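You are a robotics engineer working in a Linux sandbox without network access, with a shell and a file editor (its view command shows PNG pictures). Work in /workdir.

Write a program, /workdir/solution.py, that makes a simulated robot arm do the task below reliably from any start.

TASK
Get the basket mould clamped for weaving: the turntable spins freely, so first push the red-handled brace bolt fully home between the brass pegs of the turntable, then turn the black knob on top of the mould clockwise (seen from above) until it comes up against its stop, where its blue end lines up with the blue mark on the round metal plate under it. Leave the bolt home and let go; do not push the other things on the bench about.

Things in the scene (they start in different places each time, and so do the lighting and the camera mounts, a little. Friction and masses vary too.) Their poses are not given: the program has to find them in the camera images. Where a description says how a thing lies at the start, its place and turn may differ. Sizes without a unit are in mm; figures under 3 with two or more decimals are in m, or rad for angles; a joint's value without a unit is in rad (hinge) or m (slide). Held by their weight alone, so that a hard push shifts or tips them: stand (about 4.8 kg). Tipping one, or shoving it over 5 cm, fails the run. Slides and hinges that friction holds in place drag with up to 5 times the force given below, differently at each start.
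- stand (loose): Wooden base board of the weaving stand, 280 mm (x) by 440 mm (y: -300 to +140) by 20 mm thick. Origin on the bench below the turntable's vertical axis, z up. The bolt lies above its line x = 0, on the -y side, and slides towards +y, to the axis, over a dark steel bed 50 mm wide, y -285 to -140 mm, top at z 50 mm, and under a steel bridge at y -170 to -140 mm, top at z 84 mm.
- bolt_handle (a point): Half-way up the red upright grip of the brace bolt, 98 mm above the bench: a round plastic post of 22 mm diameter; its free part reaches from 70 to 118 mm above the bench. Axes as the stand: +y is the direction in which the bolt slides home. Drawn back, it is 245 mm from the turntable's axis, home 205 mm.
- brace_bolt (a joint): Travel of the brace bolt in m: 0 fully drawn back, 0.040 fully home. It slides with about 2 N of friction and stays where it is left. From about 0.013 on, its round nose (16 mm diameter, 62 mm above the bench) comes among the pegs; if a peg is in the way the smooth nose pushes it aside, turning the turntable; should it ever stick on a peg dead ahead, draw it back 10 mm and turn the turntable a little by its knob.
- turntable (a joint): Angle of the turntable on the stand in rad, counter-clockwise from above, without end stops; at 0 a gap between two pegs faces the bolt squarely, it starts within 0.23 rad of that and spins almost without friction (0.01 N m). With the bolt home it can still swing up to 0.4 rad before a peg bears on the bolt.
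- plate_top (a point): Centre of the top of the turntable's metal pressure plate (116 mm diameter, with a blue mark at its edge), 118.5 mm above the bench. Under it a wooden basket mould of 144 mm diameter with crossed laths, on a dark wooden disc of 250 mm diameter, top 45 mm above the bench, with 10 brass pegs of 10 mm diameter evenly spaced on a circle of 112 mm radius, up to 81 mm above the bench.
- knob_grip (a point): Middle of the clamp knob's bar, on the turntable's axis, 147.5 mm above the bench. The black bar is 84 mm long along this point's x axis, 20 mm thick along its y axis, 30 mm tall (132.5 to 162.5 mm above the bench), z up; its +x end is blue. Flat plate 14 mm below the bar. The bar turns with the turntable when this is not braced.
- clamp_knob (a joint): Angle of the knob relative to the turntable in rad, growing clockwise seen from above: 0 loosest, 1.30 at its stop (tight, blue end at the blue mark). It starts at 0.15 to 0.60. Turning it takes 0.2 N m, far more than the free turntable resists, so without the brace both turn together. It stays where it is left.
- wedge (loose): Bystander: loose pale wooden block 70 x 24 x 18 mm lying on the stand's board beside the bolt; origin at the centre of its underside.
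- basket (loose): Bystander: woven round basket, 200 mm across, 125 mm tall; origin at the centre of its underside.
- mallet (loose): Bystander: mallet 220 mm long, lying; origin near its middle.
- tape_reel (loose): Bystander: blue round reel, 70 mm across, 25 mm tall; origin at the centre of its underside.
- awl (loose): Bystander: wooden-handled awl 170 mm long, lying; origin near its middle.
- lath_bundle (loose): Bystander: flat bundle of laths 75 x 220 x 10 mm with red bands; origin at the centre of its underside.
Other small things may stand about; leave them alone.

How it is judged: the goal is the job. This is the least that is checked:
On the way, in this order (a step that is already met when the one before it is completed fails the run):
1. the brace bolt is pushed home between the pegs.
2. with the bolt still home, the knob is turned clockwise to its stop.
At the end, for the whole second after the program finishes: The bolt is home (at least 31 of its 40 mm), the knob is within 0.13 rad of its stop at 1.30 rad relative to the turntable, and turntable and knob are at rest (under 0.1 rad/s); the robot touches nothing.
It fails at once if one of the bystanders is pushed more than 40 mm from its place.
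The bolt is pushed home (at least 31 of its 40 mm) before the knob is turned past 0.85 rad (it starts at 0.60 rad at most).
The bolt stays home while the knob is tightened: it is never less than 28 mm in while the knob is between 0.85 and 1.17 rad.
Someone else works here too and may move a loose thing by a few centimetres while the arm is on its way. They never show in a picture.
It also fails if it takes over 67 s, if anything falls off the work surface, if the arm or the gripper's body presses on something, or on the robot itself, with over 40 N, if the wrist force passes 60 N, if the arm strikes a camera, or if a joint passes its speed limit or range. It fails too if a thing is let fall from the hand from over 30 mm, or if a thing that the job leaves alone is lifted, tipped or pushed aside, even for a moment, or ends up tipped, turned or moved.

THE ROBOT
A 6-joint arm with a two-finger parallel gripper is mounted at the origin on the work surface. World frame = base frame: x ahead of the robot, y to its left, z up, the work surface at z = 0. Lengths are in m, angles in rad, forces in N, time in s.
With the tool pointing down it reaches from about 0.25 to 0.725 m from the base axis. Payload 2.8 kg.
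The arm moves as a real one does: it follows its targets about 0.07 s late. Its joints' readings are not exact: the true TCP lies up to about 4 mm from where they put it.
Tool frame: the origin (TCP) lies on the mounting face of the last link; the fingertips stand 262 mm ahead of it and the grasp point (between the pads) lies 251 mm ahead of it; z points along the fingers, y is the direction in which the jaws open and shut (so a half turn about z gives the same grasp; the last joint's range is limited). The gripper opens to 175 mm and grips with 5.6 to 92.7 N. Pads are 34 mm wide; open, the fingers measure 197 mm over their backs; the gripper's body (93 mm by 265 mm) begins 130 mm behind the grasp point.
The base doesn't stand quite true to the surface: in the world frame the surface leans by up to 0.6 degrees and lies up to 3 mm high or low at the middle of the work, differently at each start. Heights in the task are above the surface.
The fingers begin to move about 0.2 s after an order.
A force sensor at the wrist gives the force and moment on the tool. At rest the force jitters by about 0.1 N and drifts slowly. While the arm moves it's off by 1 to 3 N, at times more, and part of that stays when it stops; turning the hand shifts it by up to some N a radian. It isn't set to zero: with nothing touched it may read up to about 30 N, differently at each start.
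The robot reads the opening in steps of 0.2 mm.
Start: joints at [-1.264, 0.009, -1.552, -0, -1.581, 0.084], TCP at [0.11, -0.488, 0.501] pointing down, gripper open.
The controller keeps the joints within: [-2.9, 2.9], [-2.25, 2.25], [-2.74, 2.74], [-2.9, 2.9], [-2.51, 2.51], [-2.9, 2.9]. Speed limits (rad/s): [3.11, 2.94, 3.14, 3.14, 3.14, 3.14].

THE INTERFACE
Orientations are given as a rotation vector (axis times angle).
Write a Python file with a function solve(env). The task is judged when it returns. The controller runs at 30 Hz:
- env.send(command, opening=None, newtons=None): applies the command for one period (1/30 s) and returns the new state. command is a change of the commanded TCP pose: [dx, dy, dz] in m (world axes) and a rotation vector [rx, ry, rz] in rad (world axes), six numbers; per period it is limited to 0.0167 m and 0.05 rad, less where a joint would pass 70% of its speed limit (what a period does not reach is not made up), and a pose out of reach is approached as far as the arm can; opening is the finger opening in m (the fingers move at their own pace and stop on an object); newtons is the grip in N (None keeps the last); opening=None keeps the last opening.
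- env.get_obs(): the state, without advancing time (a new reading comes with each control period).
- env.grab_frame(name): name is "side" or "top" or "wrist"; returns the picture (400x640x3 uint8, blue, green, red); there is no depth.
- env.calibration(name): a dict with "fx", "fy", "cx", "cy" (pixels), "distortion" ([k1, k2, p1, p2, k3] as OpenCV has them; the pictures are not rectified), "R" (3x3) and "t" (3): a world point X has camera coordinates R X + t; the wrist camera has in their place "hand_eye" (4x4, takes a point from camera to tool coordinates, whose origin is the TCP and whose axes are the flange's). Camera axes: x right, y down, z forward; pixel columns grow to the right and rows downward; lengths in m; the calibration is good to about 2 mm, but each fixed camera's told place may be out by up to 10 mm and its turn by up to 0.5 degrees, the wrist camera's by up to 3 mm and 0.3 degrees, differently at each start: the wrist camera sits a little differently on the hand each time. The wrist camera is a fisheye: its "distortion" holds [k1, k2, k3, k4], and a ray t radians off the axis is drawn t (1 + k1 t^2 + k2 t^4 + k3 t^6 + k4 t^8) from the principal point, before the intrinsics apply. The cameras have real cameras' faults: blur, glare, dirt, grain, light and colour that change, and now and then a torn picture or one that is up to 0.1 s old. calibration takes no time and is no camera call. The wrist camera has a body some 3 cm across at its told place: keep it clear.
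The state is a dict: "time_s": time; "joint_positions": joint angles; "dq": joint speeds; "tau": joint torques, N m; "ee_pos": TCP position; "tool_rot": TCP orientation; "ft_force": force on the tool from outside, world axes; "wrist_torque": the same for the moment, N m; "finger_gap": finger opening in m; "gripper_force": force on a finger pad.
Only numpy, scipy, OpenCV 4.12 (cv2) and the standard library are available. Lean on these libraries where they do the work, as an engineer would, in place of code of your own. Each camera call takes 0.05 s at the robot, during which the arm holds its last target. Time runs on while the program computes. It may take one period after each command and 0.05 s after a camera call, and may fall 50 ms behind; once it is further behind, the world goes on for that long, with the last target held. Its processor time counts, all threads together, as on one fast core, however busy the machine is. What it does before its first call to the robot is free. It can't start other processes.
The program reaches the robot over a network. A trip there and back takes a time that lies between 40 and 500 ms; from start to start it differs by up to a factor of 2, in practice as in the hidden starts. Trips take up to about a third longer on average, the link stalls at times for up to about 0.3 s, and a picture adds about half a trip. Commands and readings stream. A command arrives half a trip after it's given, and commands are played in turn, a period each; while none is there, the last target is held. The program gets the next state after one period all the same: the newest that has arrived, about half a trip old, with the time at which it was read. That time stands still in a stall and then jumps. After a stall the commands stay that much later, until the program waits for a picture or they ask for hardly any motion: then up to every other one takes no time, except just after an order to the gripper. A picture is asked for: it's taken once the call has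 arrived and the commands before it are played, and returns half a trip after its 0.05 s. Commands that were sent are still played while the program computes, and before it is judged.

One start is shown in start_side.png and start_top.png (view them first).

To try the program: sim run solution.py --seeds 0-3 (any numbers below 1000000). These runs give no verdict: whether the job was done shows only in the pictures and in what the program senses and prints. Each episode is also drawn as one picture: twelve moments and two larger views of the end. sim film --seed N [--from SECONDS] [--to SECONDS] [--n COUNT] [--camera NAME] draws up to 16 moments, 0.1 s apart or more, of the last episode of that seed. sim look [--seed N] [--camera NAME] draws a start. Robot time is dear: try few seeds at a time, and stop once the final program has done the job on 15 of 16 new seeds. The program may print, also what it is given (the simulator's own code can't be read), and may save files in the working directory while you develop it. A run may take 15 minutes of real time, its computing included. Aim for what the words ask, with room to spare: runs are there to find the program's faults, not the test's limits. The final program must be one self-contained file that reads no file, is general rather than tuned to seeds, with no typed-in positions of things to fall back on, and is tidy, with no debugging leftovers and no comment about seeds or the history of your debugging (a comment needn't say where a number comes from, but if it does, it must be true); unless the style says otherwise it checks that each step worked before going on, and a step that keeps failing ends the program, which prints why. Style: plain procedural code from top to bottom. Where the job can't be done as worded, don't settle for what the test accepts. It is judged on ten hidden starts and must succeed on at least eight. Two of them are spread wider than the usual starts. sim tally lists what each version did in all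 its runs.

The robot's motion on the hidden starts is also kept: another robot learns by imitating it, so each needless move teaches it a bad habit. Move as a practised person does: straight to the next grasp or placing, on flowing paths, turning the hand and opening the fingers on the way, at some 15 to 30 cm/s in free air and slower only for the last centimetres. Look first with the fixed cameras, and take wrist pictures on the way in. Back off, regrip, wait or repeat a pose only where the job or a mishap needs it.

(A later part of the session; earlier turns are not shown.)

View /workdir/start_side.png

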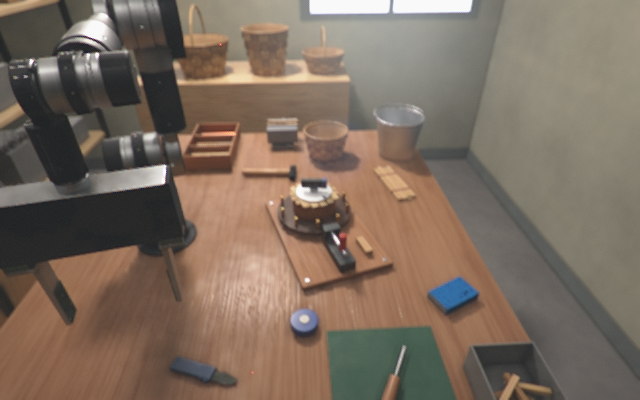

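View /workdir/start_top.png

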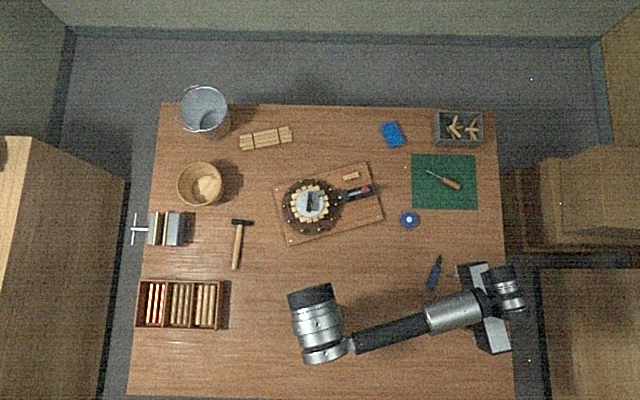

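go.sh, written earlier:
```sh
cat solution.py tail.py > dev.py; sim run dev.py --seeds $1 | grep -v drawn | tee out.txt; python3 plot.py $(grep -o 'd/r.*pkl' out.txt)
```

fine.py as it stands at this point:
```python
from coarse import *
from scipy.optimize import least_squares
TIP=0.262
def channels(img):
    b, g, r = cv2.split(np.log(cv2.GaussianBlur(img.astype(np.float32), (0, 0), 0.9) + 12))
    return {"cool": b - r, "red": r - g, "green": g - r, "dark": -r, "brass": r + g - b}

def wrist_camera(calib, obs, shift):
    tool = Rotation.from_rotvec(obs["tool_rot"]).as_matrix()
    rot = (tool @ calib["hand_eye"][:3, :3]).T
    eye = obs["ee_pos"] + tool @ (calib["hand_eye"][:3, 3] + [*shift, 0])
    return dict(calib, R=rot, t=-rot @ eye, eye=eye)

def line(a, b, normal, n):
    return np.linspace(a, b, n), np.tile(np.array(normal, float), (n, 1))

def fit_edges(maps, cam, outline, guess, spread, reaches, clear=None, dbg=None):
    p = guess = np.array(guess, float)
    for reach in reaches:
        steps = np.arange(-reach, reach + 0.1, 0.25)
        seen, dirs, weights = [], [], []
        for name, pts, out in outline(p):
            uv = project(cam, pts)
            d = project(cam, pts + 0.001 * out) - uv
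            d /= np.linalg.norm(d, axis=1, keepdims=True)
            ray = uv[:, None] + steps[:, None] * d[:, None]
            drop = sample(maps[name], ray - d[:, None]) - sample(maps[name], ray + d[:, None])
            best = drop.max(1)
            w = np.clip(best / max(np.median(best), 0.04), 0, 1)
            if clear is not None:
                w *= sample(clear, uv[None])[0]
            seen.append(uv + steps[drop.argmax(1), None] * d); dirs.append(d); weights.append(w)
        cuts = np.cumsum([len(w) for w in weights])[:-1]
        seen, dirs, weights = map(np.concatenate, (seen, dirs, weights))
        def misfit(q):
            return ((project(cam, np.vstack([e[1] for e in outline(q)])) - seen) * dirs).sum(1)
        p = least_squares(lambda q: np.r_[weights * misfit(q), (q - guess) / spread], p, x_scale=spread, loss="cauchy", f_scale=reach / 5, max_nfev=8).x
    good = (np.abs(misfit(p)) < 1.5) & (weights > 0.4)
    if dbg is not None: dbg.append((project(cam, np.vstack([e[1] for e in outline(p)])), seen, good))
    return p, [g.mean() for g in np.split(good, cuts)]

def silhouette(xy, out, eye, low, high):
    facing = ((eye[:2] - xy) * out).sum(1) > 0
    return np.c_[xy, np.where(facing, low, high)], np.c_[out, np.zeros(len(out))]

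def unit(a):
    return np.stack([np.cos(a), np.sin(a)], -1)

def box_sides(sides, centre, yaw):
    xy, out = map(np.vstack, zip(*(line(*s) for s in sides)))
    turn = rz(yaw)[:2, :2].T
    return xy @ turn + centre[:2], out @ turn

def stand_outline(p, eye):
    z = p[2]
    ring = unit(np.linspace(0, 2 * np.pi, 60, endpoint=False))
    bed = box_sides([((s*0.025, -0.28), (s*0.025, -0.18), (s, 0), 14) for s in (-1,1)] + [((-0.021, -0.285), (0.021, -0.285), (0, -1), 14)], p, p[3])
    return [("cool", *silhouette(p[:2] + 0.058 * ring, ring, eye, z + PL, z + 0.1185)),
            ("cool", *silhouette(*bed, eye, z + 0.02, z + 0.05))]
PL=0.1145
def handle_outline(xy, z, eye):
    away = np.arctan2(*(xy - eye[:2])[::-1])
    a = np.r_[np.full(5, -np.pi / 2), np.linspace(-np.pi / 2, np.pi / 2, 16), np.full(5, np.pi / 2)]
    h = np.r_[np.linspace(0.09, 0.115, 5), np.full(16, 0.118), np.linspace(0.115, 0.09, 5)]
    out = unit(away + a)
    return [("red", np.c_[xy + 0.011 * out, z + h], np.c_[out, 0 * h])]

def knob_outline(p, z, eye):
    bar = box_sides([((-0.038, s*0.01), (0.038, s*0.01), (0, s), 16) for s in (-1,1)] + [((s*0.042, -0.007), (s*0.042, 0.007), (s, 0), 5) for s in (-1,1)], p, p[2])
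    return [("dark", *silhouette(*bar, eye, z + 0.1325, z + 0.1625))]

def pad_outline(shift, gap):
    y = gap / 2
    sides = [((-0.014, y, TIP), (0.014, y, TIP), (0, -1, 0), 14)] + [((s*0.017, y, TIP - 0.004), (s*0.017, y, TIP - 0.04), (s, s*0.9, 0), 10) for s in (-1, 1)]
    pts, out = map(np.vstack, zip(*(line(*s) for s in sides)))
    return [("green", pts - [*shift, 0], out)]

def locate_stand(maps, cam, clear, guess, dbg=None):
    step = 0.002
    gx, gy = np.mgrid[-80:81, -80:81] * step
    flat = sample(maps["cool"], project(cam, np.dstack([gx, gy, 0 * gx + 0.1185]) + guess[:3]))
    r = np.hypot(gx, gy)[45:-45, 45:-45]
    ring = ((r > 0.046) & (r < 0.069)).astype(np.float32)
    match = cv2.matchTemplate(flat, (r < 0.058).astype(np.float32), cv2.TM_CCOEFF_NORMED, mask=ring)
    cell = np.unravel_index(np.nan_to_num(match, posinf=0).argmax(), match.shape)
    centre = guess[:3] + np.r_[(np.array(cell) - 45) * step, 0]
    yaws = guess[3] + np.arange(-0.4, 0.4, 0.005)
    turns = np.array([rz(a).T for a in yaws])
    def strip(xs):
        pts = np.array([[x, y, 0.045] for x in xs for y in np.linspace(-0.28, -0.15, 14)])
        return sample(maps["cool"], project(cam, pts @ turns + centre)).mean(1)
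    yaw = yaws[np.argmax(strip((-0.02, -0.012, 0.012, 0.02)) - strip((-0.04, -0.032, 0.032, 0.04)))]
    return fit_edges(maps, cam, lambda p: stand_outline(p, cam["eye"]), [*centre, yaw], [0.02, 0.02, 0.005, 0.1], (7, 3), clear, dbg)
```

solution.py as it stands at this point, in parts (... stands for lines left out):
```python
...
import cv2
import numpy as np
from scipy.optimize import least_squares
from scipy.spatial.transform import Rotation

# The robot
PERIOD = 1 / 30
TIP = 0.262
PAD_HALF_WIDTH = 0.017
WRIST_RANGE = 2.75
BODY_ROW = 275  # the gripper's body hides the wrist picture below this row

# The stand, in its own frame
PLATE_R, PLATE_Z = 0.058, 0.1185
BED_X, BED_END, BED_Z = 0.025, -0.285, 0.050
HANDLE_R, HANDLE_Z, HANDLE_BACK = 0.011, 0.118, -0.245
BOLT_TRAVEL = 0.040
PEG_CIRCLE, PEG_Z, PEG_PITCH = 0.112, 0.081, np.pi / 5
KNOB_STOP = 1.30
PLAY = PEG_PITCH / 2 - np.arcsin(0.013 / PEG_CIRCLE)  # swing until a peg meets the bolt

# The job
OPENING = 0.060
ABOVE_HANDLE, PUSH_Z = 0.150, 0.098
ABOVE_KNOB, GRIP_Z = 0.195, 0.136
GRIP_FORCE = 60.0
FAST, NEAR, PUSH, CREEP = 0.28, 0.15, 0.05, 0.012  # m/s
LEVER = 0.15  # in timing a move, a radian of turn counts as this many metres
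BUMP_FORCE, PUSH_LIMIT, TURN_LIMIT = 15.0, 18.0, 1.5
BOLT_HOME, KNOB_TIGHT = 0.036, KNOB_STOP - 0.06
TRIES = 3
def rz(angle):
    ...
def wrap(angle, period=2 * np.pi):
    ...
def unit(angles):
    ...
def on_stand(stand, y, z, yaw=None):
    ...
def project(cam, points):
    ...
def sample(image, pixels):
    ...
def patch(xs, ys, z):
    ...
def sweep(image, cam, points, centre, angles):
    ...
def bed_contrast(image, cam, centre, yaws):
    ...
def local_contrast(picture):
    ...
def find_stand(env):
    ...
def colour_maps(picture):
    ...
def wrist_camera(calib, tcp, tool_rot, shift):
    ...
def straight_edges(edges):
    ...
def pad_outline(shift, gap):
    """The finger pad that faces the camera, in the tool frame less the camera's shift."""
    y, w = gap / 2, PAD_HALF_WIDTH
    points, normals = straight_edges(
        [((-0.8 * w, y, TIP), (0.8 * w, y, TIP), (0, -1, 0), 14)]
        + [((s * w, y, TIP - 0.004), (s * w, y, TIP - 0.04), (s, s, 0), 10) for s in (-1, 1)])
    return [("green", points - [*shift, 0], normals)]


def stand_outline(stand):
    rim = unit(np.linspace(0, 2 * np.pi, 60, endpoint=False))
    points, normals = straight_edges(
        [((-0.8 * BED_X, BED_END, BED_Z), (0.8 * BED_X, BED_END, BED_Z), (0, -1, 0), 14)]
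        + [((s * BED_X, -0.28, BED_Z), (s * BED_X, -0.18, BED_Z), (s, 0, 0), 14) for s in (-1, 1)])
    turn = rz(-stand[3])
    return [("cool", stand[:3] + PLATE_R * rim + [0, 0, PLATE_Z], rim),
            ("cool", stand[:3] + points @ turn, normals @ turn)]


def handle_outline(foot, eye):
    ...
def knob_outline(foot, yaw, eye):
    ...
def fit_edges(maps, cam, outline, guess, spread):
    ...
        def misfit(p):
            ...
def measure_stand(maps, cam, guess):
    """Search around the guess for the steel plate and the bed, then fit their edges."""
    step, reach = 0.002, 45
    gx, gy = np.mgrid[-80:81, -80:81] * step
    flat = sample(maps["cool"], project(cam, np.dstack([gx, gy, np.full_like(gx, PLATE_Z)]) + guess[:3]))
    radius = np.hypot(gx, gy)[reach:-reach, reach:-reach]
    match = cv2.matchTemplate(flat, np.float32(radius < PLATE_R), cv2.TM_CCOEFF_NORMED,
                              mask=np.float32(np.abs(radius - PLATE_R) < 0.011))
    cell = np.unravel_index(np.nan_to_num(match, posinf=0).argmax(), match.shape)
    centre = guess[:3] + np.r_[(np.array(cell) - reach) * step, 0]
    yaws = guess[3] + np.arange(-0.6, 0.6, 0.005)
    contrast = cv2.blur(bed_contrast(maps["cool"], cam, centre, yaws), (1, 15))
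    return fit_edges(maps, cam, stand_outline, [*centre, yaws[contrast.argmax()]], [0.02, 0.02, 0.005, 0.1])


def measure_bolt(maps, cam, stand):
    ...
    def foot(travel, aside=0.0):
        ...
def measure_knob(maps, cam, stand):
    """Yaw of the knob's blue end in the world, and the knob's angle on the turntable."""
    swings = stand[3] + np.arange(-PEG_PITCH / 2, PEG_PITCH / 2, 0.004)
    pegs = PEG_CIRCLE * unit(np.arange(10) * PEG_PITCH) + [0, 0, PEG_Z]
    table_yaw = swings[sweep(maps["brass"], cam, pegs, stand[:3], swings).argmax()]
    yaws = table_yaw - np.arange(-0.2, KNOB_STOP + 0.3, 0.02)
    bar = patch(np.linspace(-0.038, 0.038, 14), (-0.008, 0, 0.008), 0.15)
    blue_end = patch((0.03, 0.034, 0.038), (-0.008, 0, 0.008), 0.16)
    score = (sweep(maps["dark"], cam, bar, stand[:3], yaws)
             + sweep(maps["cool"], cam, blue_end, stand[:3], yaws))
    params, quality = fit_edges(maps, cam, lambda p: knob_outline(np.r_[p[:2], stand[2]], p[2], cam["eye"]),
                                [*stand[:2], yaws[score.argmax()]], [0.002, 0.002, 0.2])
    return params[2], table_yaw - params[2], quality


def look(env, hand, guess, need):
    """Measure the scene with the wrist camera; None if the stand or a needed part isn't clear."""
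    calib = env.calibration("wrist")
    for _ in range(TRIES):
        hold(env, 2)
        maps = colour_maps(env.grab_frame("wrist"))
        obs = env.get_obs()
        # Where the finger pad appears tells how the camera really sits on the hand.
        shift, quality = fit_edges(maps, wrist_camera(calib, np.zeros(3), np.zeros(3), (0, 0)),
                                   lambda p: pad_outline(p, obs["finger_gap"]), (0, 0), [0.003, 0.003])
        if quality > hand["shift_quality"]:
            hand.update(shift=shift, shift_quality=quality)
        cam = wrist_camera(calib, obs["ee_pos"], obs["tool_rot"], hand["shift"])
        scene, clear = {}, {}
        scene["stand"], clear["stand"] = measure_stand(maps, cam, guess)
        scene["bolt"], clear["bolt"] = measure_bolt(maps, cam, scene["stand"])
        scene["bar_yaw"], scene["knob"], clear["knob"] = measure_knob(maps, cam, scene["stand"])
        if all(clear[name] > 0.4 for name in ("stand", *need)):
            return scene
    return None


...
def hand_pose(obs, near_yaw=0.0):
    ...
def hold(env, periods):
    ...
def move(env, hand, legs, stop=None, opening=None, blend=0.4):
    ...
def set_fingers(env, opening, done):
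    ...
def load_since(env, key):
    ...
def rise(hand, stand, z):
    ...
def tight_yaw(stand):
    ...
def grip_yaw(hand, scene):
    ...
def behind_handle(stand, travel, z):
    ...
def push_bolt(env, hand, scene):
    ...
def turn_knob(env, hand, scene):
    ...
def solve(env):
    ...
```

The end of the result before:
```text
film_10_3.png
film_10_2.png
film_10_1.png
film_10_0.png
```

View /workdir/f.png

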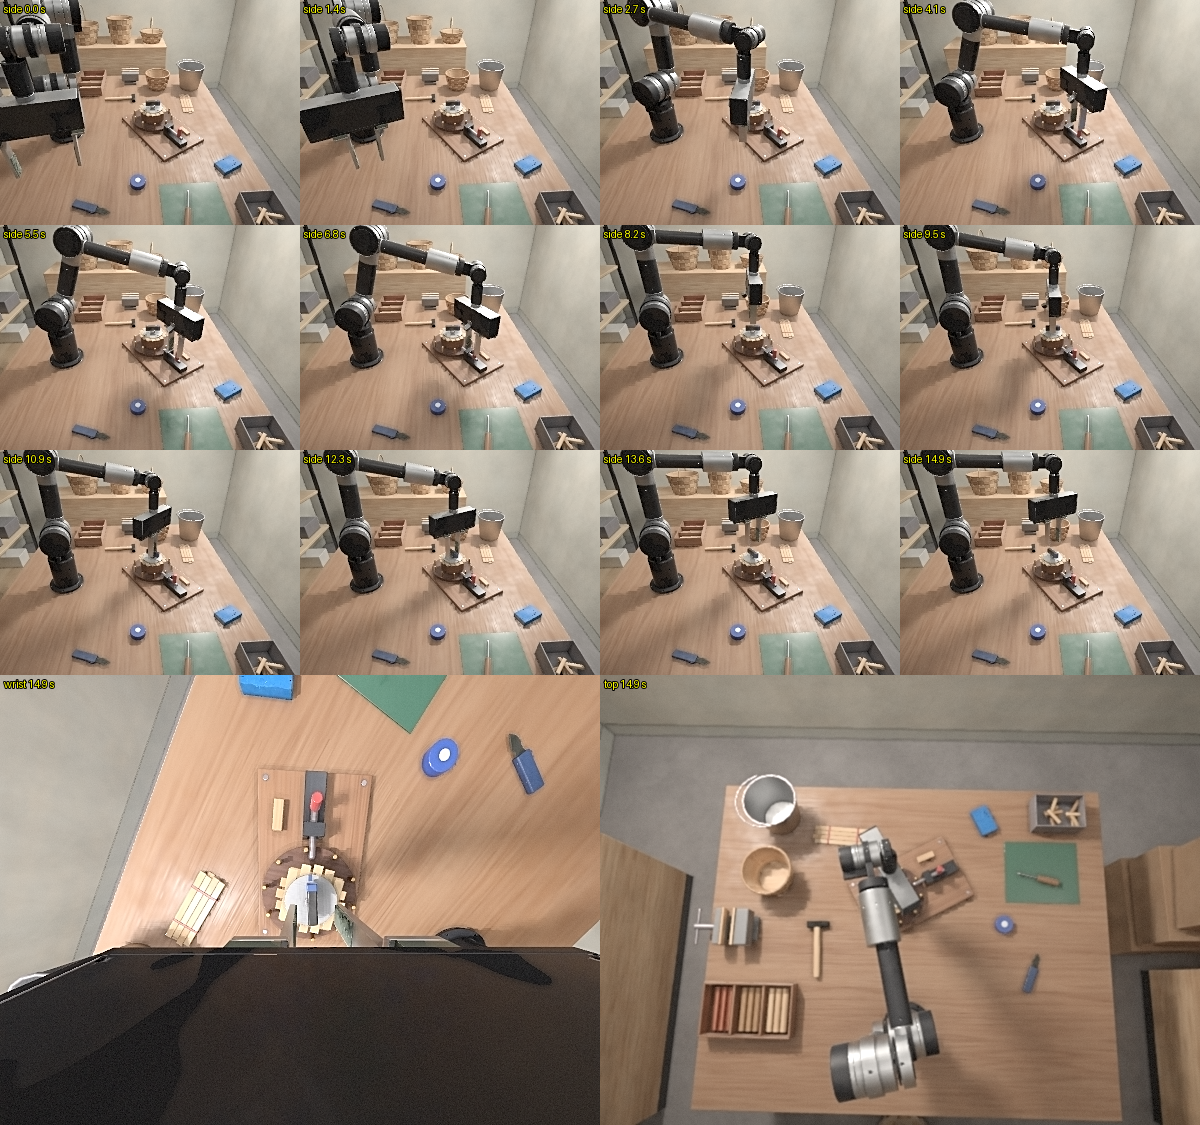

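```bash
cd /workdir; cat > ed.py <<'E'
s=open('solution.py').read()
def rep(a,b):
    global s
    assert s.count(a)==1,a
    s=s.replace(a,b)
rep("WRIST_RANGE = 2.75\n","WRIST_RANGE = 2.86\nTURN_RATE = 1.3\n")
rep("PLATE_R, PLATE_Z = 0.058, 0.1185","PLATE_R, PLATE_Z, PLATE_WALL = 0.058, 0.1185, 0.004")
rep(s[s.index("OPENING = 0.060"):s.index("TRIES = 3")],'''OPENING, KNOB_OPENING = 0.060, 0.036
ABOVE_HANDLE, PUSH_START_Z, PUSH_END_Z = 0.150, 0.104, 0.096
ABOVE_KNOB, GRIP_Z = 0.195, 0.136
GRIP_FORCE = 50.0
FAST, NEAR, PUSH, CREEP = 0.28, 0.15, 0.06, 0.025  # m/s
LEVER = 0.15  # in timing a move, a radian of turn counts as this many metres
BUMP_FORCE, PUSH_LIMIT, TURN_LIMIT = 18.0, 14.0, 1.6
# The stand slides easily, so the hand aims past each stop only by what arm and pads give.
PUSH_PAST, TURN_PAST = 0.001, 0.015
BOLT_HOME, KNOB_TIGHT = 0.036, KNOB_STOP - 0.06
''')
rep("def stand_outline(stand):\n    rim = unit(np.linspace(0, 2 * np.pi, 60, endpoint=False))\n",
'''def stand_outline(stand, eye):
    """The plate's rim (its lower edge where its wall is in view) and the top of the bed."""
    radial = unit(np.linspace(0, 2 * np.pi, 60, endpoint=False))
    rim = stand[:3] + PLATE_R * radial
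    rim[:, 2] += PLATE_Z - PLATE_WALL * (((eye - rim) * radial).sum(1) > 0)
''')
rep('''[("cool", stand[:3] + PLATE_R * rim + [0, 0, PLATE_Z], rim),
            ("cool"''','''[("cool", rim, radial), ("cool"''')
rep("fit_edges(maps, cam, stand_outline, [*centre,","fit_edges(maps, cam, lambda p: stand_outline(p, cam[\"eye\"]),\n                     [*centre,")
rep('''"""Yaw of the knob's blue end in the world, and the knob's angle on the turntable."""''','''"""The turntable's angle, the knob's angle on it, and the world yaw of its blue end."""''')
rep("return params[2], table_yaw - params[2], quality","return table_yaw - stand[3], table_yaw - params[2], params[2], quality")
s=s[:s.index("def look(")]+'''def measure_scene(picture, obs, calib, hand):
    """What one wrist picture shows, and how clearly each part of it was seen."""
    maps = colour_maps(picture)
    # Where the finger pad appears tells how the camera really sits on the hand.
    shift, quality = fit_edges(maps, wrist_camera(calib, np.zeros(3), np.zeros(3), (0, 0)),
                               lambda p: pad_outline(p, obs["finger_gap"]), (0, 0), [0.003, 0.003])
    if quality > hand["shift_quality"]:
        hand.update(shift=shift, shift_quality=quality)
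    cam = wrist_camera(calib, obs["ee_pos"], obs["tool_rot"], hand["shift"])
    scene, clear = {}, {}
    scene["stand"], clear["stand"] = measure_stand(maps, cam, guess)
    scene["bolt"], clear["bolt"] = measure_bolt(maps, cam, scene["stand"])
    scene["table"], scene["knob"], scene["bar_yaw"], clear["knob"] = measure_knob(maps, cam, scene["stand"])
    return scene, clear


# ---------------------------------------------------------------- motion

def hand_pose(obs, near_yaw=0.0):
    tool = Rotation.from_rotvec(obs["tool_rot"]).as_matrix()
    yaw = near_yaw + wrap(np.arctan2(tool[1, 0], tool[0, 0]) - near_yaw)
    return np.r_[obs["ee_pos"] + TIP * tool[:, 2], yaw]


def move(env, hand, legs, stop=None, opening=None, blend=0.4):
    """Flow through legs of (pose, speed), blending one into the next.

    Returns the state at which stop(state) cut the move short, or None.
    """
    steps, start = [], hand["pose"]
    for pose, speed in legs:
        delta = pose - start
        seconds = max(np.linalg.norm(delta * [1, 1, 1, LEVER]) / speed, abs(delta[3]) / TURN_RATE)
        count = int(seconds / PERIOD) + 1
        steps += [delta / count] * count
        start = pose
    window = np.hanning(int(blend / PERIOD) + 2)[1:-1]
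    for step in np.apply_along_axis(np.convolve, 0, np.array(steps), window / window.sum()):
        obs = env.send(np.r_[step[:3], 0, 0, step[3]], opening)
        hand["pose"] = hand["pose"] + step
        if stop and stop(obs):
            return obs
    return None


def move_fingers(env, openings, done):
    """Order one opening each period until done(state); False if that never comes."""
    return any(done(env.send(np.zeros(6), opening, GRIP_FORCE)) for opening in openings)


def at_height(hand, stand, z):
    return np.r_[hand["pose"][:2], stand[2] + z, hand["pose"][3]]


def astride_handle(stand, travel, z):
    """Pose that puts the rear pad where the back of the handle is at this travel of the bolt."""
    return on_stand(stand, HANDLE_BACK + travel - HANDLE_R + OPENING / 2, z)


# ---------------------------------------------------------------- the steps of the job

def look(env, hand, guess, need):
    """Measure the scene, rising for another view while it is unclear; None if it stays so."""
    for attempt in range(TRIES):
        if attempt:
            move(env, hand, [(hand["pose"] + [-0.02, 0, 0.03, 0], NEAR)])
        for _ in range(2):
            env.send(np.zeros(6))
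        picture = env.grab_frame("wrist")
        obs = env.get_obs()
        reached = hand_pose(obs, hand["pose"][3])
        if np.linalg.norm((reached - hand["pose"]) * [1, 1, 1, LEVER]) > 0.005:
            hand["pose"] = reached  # the arm fell short at the edge of its range
        scene, clear = measure_scene(picture, obs, env.calibration("wrist"), hand, guess)
        if all(clear[part] > 0.4 for part in ("stand", *need)):
            return scene
    return None


def go_to_handle(env, hand, stand, travel):
    """Arc in from above the knob's height to just above the handle."""
    end = astride_handle(stand, travel - 0.012, ABOVE_HANDLE)
    via = end + 0.25 * (hand["pose"] - end)
    via[2] = stand[2] + ABOVE_KNOB
    move(env, hand, [(via, FAST), (end, FAST)], opening=OPENING, blend=0.7)


def push_bolt(env, hand, scene):
    """Drop astride the handle and push it home; if it sticks on the way, draw it back 10 mm.

    The pad slides down as it pushes, so that its friction presses the stand onto the bench.
    """
    stand = scene["stand"]
    along = rz(stand[3])[:, 1]
    zero = env.get_obs()["ft_force"].copy()

    def resisted(obs):
        force = obs["ft_force"] - zero
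        return -force @ along > PUSH_LIMIT or force[2] > BUMP_FORCE

    stopped = move(env, hand,
                   [(astride_handle(stand, scene["bolt"] - 0.012, HANDLE_Z + 0.015), NEAR),
                    (astride_handle(stand, scene["bolt"] - 0.009, PUSH_START_Z), NEAR),
                    (astride_handle(stand, BOLT_TRAVEL - 0.004, PUSH_END_Z + 0.001), PUSH),
                    (astride_handle(stand, BOLT_TRAVEL + PUSH_PAST, PUSH_END_Z), CREEP)], resisted)
    if stopped:
        travel = (hand_pose(stopped) - astride_handle(stand, 0, 0))[:3] @ along
        if 0.010 < travel < 0.025:
            slack = OPENING - 2 * HANDLE_R
            move(env, hand, [(astride_handle(stand, travel - 0.010 - slack, PUSH_START_Z), PUSH)])
            move(env, hand, [(astride_handle(stand, travel - 0.020, PUSH_START_Z), NEAR)])


def go_to_knob(env, hand, scene):
    """Ease off the handle and arc over to the knob, turning the hand along its bar."""
    stand = scene["stand"]
    back = np.r_[-0.007 * rz(stand[3])[:, 1], 0]
    move(env, hand, [(hand["pose"] + back + [0, 0, 0.002, 0], PUSH),
                     (at_height(hand, stand, HANDLE_Z + 0.02) + back, FAST),
                     (on_stand(stand, -0.12, ABOVE_KNOB), FAST),
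                     (on_stand(stand, 0, ABOVE_KNOB, scene["bar_yaw"]), FAST)])


def turn_knob(env, hand, scene, turn):
    """Grip the knob's bar, turn it by the angle (clockwise is negative), let go and rise."""
    stand, yaw = scene["stand"], scene["bar_yaw"]
    last_joint = env.get_obs()["joint_positions"][5] - (yaw + turn - hand["pose"][3])
    other_way_round = last_joint > WRIST_RANGE
    if other_way_round:
        yaw += np.pi
        move(env, hand, [(on_stand(stand, 0, ABOVE_KNOB, yaw), FAST)])

    zero = env.get_obs()
    zero_force, zero_torque = zero["ft_force"][2], zero["wrist_torque"][2]
    closing = np.maximum(KNOB_OPENING - 0.0018 * np.arange(1, 60), 0)
    if move(env, hand, [(on_stand(stand, 0, ABOVE_KNOB - 0.02, yaw), NEAR), (on_stand(stand, 0, GRIP_Z, yaw), NEAR)],
            lambda obs: obs["ft_force"][2] - zero_force > BUMP_FORCE, KNOB_OPENING):
        print("The fingers met something on the way down to the knob.")
    elif not move_fingers(env, closing, lambda obs: obs["gripper_force"] > 15 and 0.016 < obs["finger_gap"] < 0.024):
        print("The fingers did not close on the knob's bar.")
    else:
        move(env, hand, [(on_stand(stand, 0, GRIP_Z, yaw + 0.96 * turn), NEAR),
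                         (on_stand(stand, 0, GRIP_Z, yaw + turn), CREEP)],
             lambda obs: abs(obs["wrist_torque"][2] - zero_torque) > TURN_LIMIT)
    move_fingers(env, [OPENING] * 60, lambda obs: obs["finger_gap"] > 0.024)

    legs = [(at_height(hand, stand, ABOVE_KNOB + 0.01), NEAR)]
    if other_way_round:  # the gripper's body would hide the bolt from the camera
        legs.append((on_stand(stand, 0, ABOVE_KNOB + 0.01), FAST))
    move(env, hand, legs)


def solve(env):
    hand = {"pose": hand_pose(env.get_obs()), "shift": (0, 0), "shift_quality": 0.5}

    # Find the stand and go to the bolt's handle.
    for _ in range(TRIES):
        stand = find_stand(env)
        go_to_handle(env, hand, stand, 0)
        scene = look(env, hand, stand, ["bolt"])
        if scene:
            break
    else:
        print("Stopped: could not find the stand and its bolt.")
        return

    # Push the bolt home; the picture taken above the knob shows whether it got there.
    for attempt in range(TRIES):
        if attempt:
            if abs(scene["table"]) > PLAY:  # a peg is in the bolt's way
                turn_knob(env, hand, scene, -scene["table"])
            go_to_handle(env, hand, scene["stand"], scene["bolt"])
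            scene = look(env, hand, scene["stand"], ["bolt"])
            if not scene:
                print("Stopped: could not see the bolt clearly.")
                return
        push_bolt(env, hand, scene)
        go_to_knob(env, hand, scene)
        scene = look(env, hand, scene["stand"], ["bolt", "knob"])
        if not scene:
            print("Stopped: could not see the bolt and the knob clearly.")
            return
        if scene["bolt"] > BOLT_HOME:
            break
    else:
        print(f"Stopped: the bolt goes in only {scene['bolt'] * 1000:.0f} mm.")
        return

    # Turn the knob: the turntable goes along until a peg meets the bolt, then the knob tightens.
    for _ in range(TRIES):
        turn_knob(env, hand, scene, -(scene["table"] + PLAY + KNOB_STOP - scene["knob"] + TURN_PAST))
        scene = look(env, hand, scene["stand"], ["bolt", "knob"])
        if not scene:
            print("Stopped: could not see whether the knob is at its stop.")
            return
        if scene["bolt"] < BOLT_HOME - 0.002:
            print(f"Stopped: the bolt has come back to {scene['bolt'] * 1000:.0f} mm.")
            return
        if scene["knob"] > KNOB_TIGHT:
            print(f"Clamped: bolt in {scene['bolt'] * 1000:.1f} mm, knob at {scene['knob']:.2f} rad.")
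            return
    print(f"Stopped: the knob turns only to {scene['knob']:.2f} rad.")
'''
rep("def measure_scene(picture, obs, calib, hand):","def measure_scene(picture, obs, calib, hand, guess):")
open('solution.py','w').write(s)
E
python3 ed.py; cat > off.py <<'E'
import glob,pickle,solution as S,numpy as np
np.set_printoptions(precision=2,suppress=True,linewidth=220)
Ds=[pickle.load(open(f,'rb')) for f in sorted(glob.glob('d/q*'))]
Rs=[pickle.load(open(f,'rb')) for f in sorted(glob.glob('d/r*'))]
for w in (0,.003,.004,.006):
    S.PLATE_WALL=w; print('wall',w)
    for D in Ds+Rs:
        h={'shift':(0,0),'shift_quality':.5}
        V=[(im,o,np.insert(D['f'],2,0)) for im,o in D['w']] if 'w' in D else [(*D['pics'][i][1:],g) for i,g,_ in D['looks']]
        r=[S.measure_scene(im,o,D['cwrist'] if 'w' in D else D['cal']['wrist'],h,g) for im,o,g in V]
        print(*[np.array(x) for x in ([c['stand'] for s,c in r],[s['stand'][2]*1e3 for s,c in r],[s['bolt']*1e3 for s,c in r],[s['knob'] for s,c in r],[c['knob'] for s,c in r])])
E
python3 off.py
```

```text
wall 0
[0.88 0.85 0.83 0.79] [-5.02 -4.63 -3.95 -2.41] [2.15 2.37 2.11 3.15] [0.33 0.33 0.32 0.33] [0.9  0.9  0.7  0.93]
[0.78 0.65 0.81 0.69] [-4.32 -4.51 -4.53 -2.49] [0.22 0.32 1.38 3.66] [0.32 0.31 0.3  0.3 ] [0.7  0.75 0.55 0.78]
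[0.75 0.62 0.65 0.78] [-2.85 -2.88 -2.23 -2.56] [0.58 0.69 1.33 1.61] [0.52 0.52 0.49 0.51] [0.88 0.85 0.53 0.85]
[0.9  0.9  0.83 0.71] [-8.21 -8.61 -6.61 -7.17] [0.84 0.85 0.83 0.73] [0.57 0.56 0.56 0.57] [0.72 0.8  0.97 0.5 ]
[0.9  0.82 0.87] [-3.42 -5.77 -5.52] [ 2.48 38.91 39.17] [0.35 0.36 1.31] [0.72 1.   0.97]
[0.55 0.63 0.82] [-0.44 -2.99 -0.73] [ 3.17 38.89 39.54] [0.56 0.57 1.3 ] [0.78 1.   1.  ]
[0.57 0.82 0.9 ] [-3.05 -5.34 -3.99] [ 1.49 39.73 40.39] [0.43 0.42 1.3 ] [0.68 0.95 0.7 ]
[0.65 0.8  0.8 ] [-3.62 -5.21 -4.55] [ 1.35 39.92 39.83] [0.48 0.49 1.29] [0.72 0.78 0.97]
wall 0.003
[0.88 0.86 0.83 0.79] [-4.62 -3.83 -3.77 -2.45] [1.75 1.96 2.07 3.17] [0.33 0.33 0.32 0.33] [0.9  0.9  0.7  0.93]
[0.82 0.68 0.81 0.69] [-3.23 -3.32 -4.19 -2.43] [0.02 0.08 1.28 3.83] [0.33 0.31 0.3  0.3 ] [0.68 0.75 0.55 0.78]
[0.77 0.63 0.63 0.78] [-2.52 -2.11 -2.12 -2.72] [0.47 0.55 1.27 1.34] [0.52 0.52 0.49 0.51] [0.85 0.85 0.5  0.85]
[0.9  0.8  0.83 0.71] [-7.61 -7.36 -6.44 -7.2 ] [0.42 0.63 0.51 0.83] [0.56 0.56 0.56 0.57] [0.68 0.72 0.97 0.5 ]
[0.9  0.83 0.87] [-2.53 -5.81 -5.58] [ 2.06 38.9  39.04] [0.35 0.36 1.31] [0.7  1.   0.97]
[0.58 0.65 0.82] [ 1.32 -2.78 -0.59] [ 2.88 38.93 39.54] [0.57 0.57 1.31] [0.75 1.   1.  ]
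[0.58 0.82 0.9 ] [-2.39 -5.27 -3.99] [ 1.44 39.64 40.35] [0.43 0.42 1.3 ] [0.68 0.95 0.7 ]
[0.63 0.8  0.78] [-3.08 -5.3  -4.46] [ 1.28 40.01 39.8 ] [0.48 0.49 1.29] [0.72 0.75 0.97]
wall 0.004
[0.88 0.86 0.83 0.79] [-4.6  -3.57 -3.72 -2.64] [1.6  1.84 1.95 2.94] [0.33 0.32 0.32 0.33] [0.9  0.93 0.7  0.93]
[0.77 0.68 0.81 0.69] [-2.89 -3.04 -4.16 -2.47] [-0.14  0.07  1.12  3.62] [0.33 0.32 0.31 0.3 ] [0.65 0.72 0.57 0.78]
[0.75 0.65 0.6  0.78] [-2.54 -1.93 -2.17 -2.94] [0.39 0.54 1.38 1.28] [0.52 0.53 0.49 0.51] [0.85 0.88 0.5  0.88]
[0.87 0.65 0.83 0.71] [-7.11 -6.66 -6.34 -7.21] [0.4  0.53 0.51 0.76] [0.56 0.56 0.56 0.57] [0.72 0.72 0.97 0.5 ]
[0.9  0.83 0.87] [-2.33 -5.89 -5.61] [ 1.89 39.01 38.93] [0.35 0.36 1.31] [0.72 1.   0.97]
[0.57 0.63 0.82] [ 1.83 -2.86 -0.6 ] [ 2.83 38.92 39.52] [0.56 0.57 1.3 ] [0.72 1.   1.  ]
[0.6  0.82 0.9 ] [-2.33 -5.31 -3.96] [ 1.38 39.73 40.42] [0.44 0.42 1.3 ] [0.68 0.95 0.7 ]
[0.63 0.8  0.8 ] [-2.99 -5.36 -4.45] [ 1.19 39.96 39.84] [0.48 0.49 1.29] [0.72 0.78 0.97]
wall 0.006
[0.88 0.78 0.83 0.79] [-4.55 -2.29 -3.76 -2.6 ] [1.56 1.69 1.78 3.04] [0.33 0.35 0.32 0.33] [0.9  0.9  0.7  0.93]
[0.77 0.67 0.81 0.69] [-2.25 -2.4  -3.81 -2.43] [-0.3  -0.21  0.99  3.64] [0.32 0.32 0.3  0.3 ] [0.62 0.68 0.57 0.78]
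[0.67 0.6  0.52 0.78] [-2.98 -1.49 -2.38 -2.75] [0.48 0.52 1.42 1.49] [0.52 0.53 0.49 0.51] [0.88 0.88 0.53 0.88]
[0.8  0.55 0.83 0.71] [-6.2  -5.14 -6.17 -7.25] [0.38 0.57 0.39 0.74] [0.57 0.57 0.56 0.57] [0.75 0.72 0.97 0.5 ]
[0.72 0.83 0.87] [-1.26 -5.89 -5.66] [ 1.9  38.89 38.92] [0.35 0.36 1.31] [0.78 1.   0.97]
[0.53 0.65 0.82] [ 3.04 -2.82 -0.6 ] [ 2.75 38.88 39.42] [0.56 0.57 1.3 ] [0.72 1.   1.  ]
[0.57 0.82 0.88] [-1.98 -5.44 -3.9 ] [ 1.37 39.47 40.43] [0.44 0.42 1.3 ] [0.68 0.93 0.72]
[0.52 0.78 0.8 ] [-2.93 -5.42 -4.51] [ 1.17 39.78 39.73] [0.48 0.49 1.29] [0.72 0.8  0.97]
```

```bash
cd /workdir; python3 - <<'E'
s=open('solution.py').read()
a=s.index("def stand_outline"); b=s.index("    points, normals = straight_edges(",a)
s=s[:a]+'''def stand_outline(stand):
    """The rim of the plate and the top of the bolt's bed."""
    radial = unit(np.linspace(0, 2 * np.pi, 60, endpoint=False))
    rim = stand[:3] + PLATE_R * radial + [0, 0, PLATE_Z]
'''+s[b:]
s=s.replace("PLATE_R, PLATE_Z, PLATE_WALL = 0.058, 0.1185, 0.004","PLATE_R, PLATE_Z = 0.058, 0.1185")
s=s.replace('lambda p: stand_outline(p, cam["eye"]),\n                     [*centre,','stand_outline, [*centre,')
open('solution.py','w').write(s)
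E
sh go.sh 4-9; sim tally | tail -2
```

View /workdir/m.png

```text
seed 4: ran (14.37 s, 0.27 s of it while the program computed)
  peaks (forces smoothed over 0.04 s; joint_speed as a share of its limit): {'wrist_N': 22.29, 'joint_speed': 0.32}
  printed:
    d/r32753.pkl
    t4.0 sh [-0.4 -1.6] q [0.85, 0.87, 0.69, 0.65] stand [ 0.556  0.136 -0.004  0.025] d [ 0.  -1.6 -3.6  6.4] bolt 2.3 knob 0.239 table 0.122
    t7.6 sh [-0.4 -1.6] q [0.82, 0.78, 0.81, 1.0] stand [ 0.558  0.135 -0.003  0.023] d [ 1.5 -1.5  0.7 -2. ] bolt 39.4 knob 0.237 table 0.130
    t12.9 sh [-0.4 -1.6] q [0.71, 0.85, 0.92, 1.0] stand [ 0.559  0.135 -0.004  0.027] d [ 1.5  0.3 -0.8  3.8] bolt 39.2 knob 1.303 table -0.186
    Clamped: bolt in 39.2 mm, knob at 1.30 rad.
seed 5: ran (15.08 s, 0.24 s of it while the program computed)
  peaks (forces smoothed over 0.04 s; joint_speed as a share of its limit): {'wrist_N': 21.78, 'joint_speed': 0.42}
  printed:
    d/r538357.pkl
    t4.5 sh [-2.4 -0.9] q [0.97, 0.71, 0.85, 0.68] stand [ 0.633  0.089 -0.006 -0.304] d [ 0.8  3.1 -5.6 -1.9] bolt 2.4 knob 0.331 table -0.198
    t8.3 sh [-2.4 -0.9] q [0.65, 0.8, 0.92, 1.0] stand [ 0.632  0.088 -0.006 -0.305] d [-0.7 -1.  -0.7 -1.8] bolt 39.6 knob 0.326 table -0.182
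    t13.6 sh [-2.4 -0.9] q [0.74, 0.83, 0.96, 0.78] stand [ 0.634  0.09  -0.006 -0.303] d [1.7 1.4 0.2 2.4] bolt 39.8 knob 1.306 table -0.166
    Clamped: bolt in 39.8 mm, knob at 1.31 rad.
seed 6: ran (14.71 s, 0.25 s of it while the program computed)
  peaks (forces smoothed over 0.04 s; joint_speed as a share of its limit): {'wrist_N': 15.64, 'joint_speed': 0.32}
  printed:
    d/r11238.pkl
    t4.3 sh [ 0.7 -2.3] q [0.91, 0.72, 0.77, 0.68] stand [ 0.601 -0.05   0.001  0.163] d [-7.3  0.   0.6  4.1] bolt 3.6 knob 0.443 table 0.222
    t7.9 sh [ 0.7 -2.3] q [0.79, 0.82, 0.85, 0.68] stand [ 0.602 -0.051 -0.001  0.158] d [ 1.7 -1.2 -1.5 -4.9] bolt 39.6 knob 0.443 table 0.142
    t13.2 sh [ 0.7 -2.3] q [0.82, 0.88, 0.96, 0.9] stand [ 0.603 -0.05  -0.001  0.161] d [ 0.5  0.7 -0.2  2.9] bolt 39.1 knob 1.295 table -0.190
    Clamped: bolt in 39.1 mm, knob at 1.30 rad.
seed 7: ran (14.32 s, 0.24 s of it while the program computed)
  peaks (forces smoothed over 0.04 s; joint_speed as a share of its limit): {'wrist_N': 16.89, 'joint_speed': 0.48}
  printed:
    d/r137982.pkl
    t4.3 sh [ 0.1 -0.8] q [0.71, 0.88, 1.0, 0.6] stand [ 0.507  0.257 -0.001  0.184] d [ -1.2  -0.5  -0.8 105.6] bolt -0.6 knob 0.551 table -0.094
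    t8.1 sh [ 1.5 -0.7] q [0.88, 0.8, 0.96, 1.0] stand [ 0.51   0.256 -0.001  0.182] d [ 2.7 -1.5 -0.  -2.2] bolt 38.7 knob 0.551 table -0.094
    t12.9 sh [ 1.5 -0.7] q [0.85, 0.83, 1.0, 1.0] stand [ 0.51   0.256 -0.001  0.18 ] d [ 0.4  0.2 -0.4 -1.4] bolt 39.0 knob 1.298 table -0.198
    Clamped: bolt in 39.0 mm, knob at 1.30 rad.
seed 8: ran (15.71 s, 0.23 s of it while the program computed)
  peaks (forces smoothed over 0.04 s; joint_speed as a share of its limit): {'wrist_N': 12.68, 'joint_speed': 0.31}
  printed:
    d/r175896.pkl
    t4.8 sh [ 1.4 -1.5] q [0.94, 0.88, 0.92, 0.93] stand [ 0.568  0.317 -0.005  0.194] d [  0.5  10.8  -4.9 115.5] bolt 2.4 knob 0.326 table 0.166
    t8.6 sh [ 1.4 -1.5] q [0.79, 0.8, 0.96, 1.0] stand [ 0.569  0.315 -0.003  0.19 ] d [ 0.2 -1.7  2.4 -4.2] bolt 39.7 knob 0.328 table 0.174
    t14.3 sh [ 1.4 -1.5] q [0.71, 0.85, 0.92, 1.0] stand [ 0.57   0.315 -0.004  0.192] d [ 1.5  0.1 -1.2  2.8] bolt 39.1 knob 1.295 table -0.190
    Clamped: bolt in 39.1 mm, knob at 1.30 rad.
seed 9: ran (14.41 s, 0.23 s of it while the program computed)
  peaks (forces smoothed over 0.04 s; joint_speed as a share of its limit): {'wrist_N': 11.46, 'joint_speed': 0.43}
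  printed:
    d/r385501.pkl
    t4.1 sh [ 0.6 -2.7] q [0.79, 0.68, 0.85, 0.82] stand [ 0.58   0.011 -0.003  0.087] d [-7.9  0.7 -3.1 48.4] bolt 0.6 knob 0.516 table 0.054
    t7.8 sh [ 0.6 -2.7] q [0.74, 0.83, 1.0, 0.82] stand [ 0.581  0.009 -0.003  0.083] d [ 1.2 -1.4 -0.1 -3.4] bolt 40.7 knob 0.516 table 0.062
    t12.9 sh [ 0.6 -2.7] q [0.74, 0.78, 1.0, 0.7] stand [ 0.581  0.009 -0.002  0.085] d [-0.4 -0.5  0.7  1.7] bolt 40.8 knob 1.297 table -0.186
    Clamped: bolt in 40.8 mm, knob at 1.30 rad.
6 run
version 4, dev.py: 6 runs, on seeds 4-9; peak wrist force 22 N, highest fall 0 mm, largest shift of a thing to be left alone 0 mm
The program as it stands hasn't run.
```

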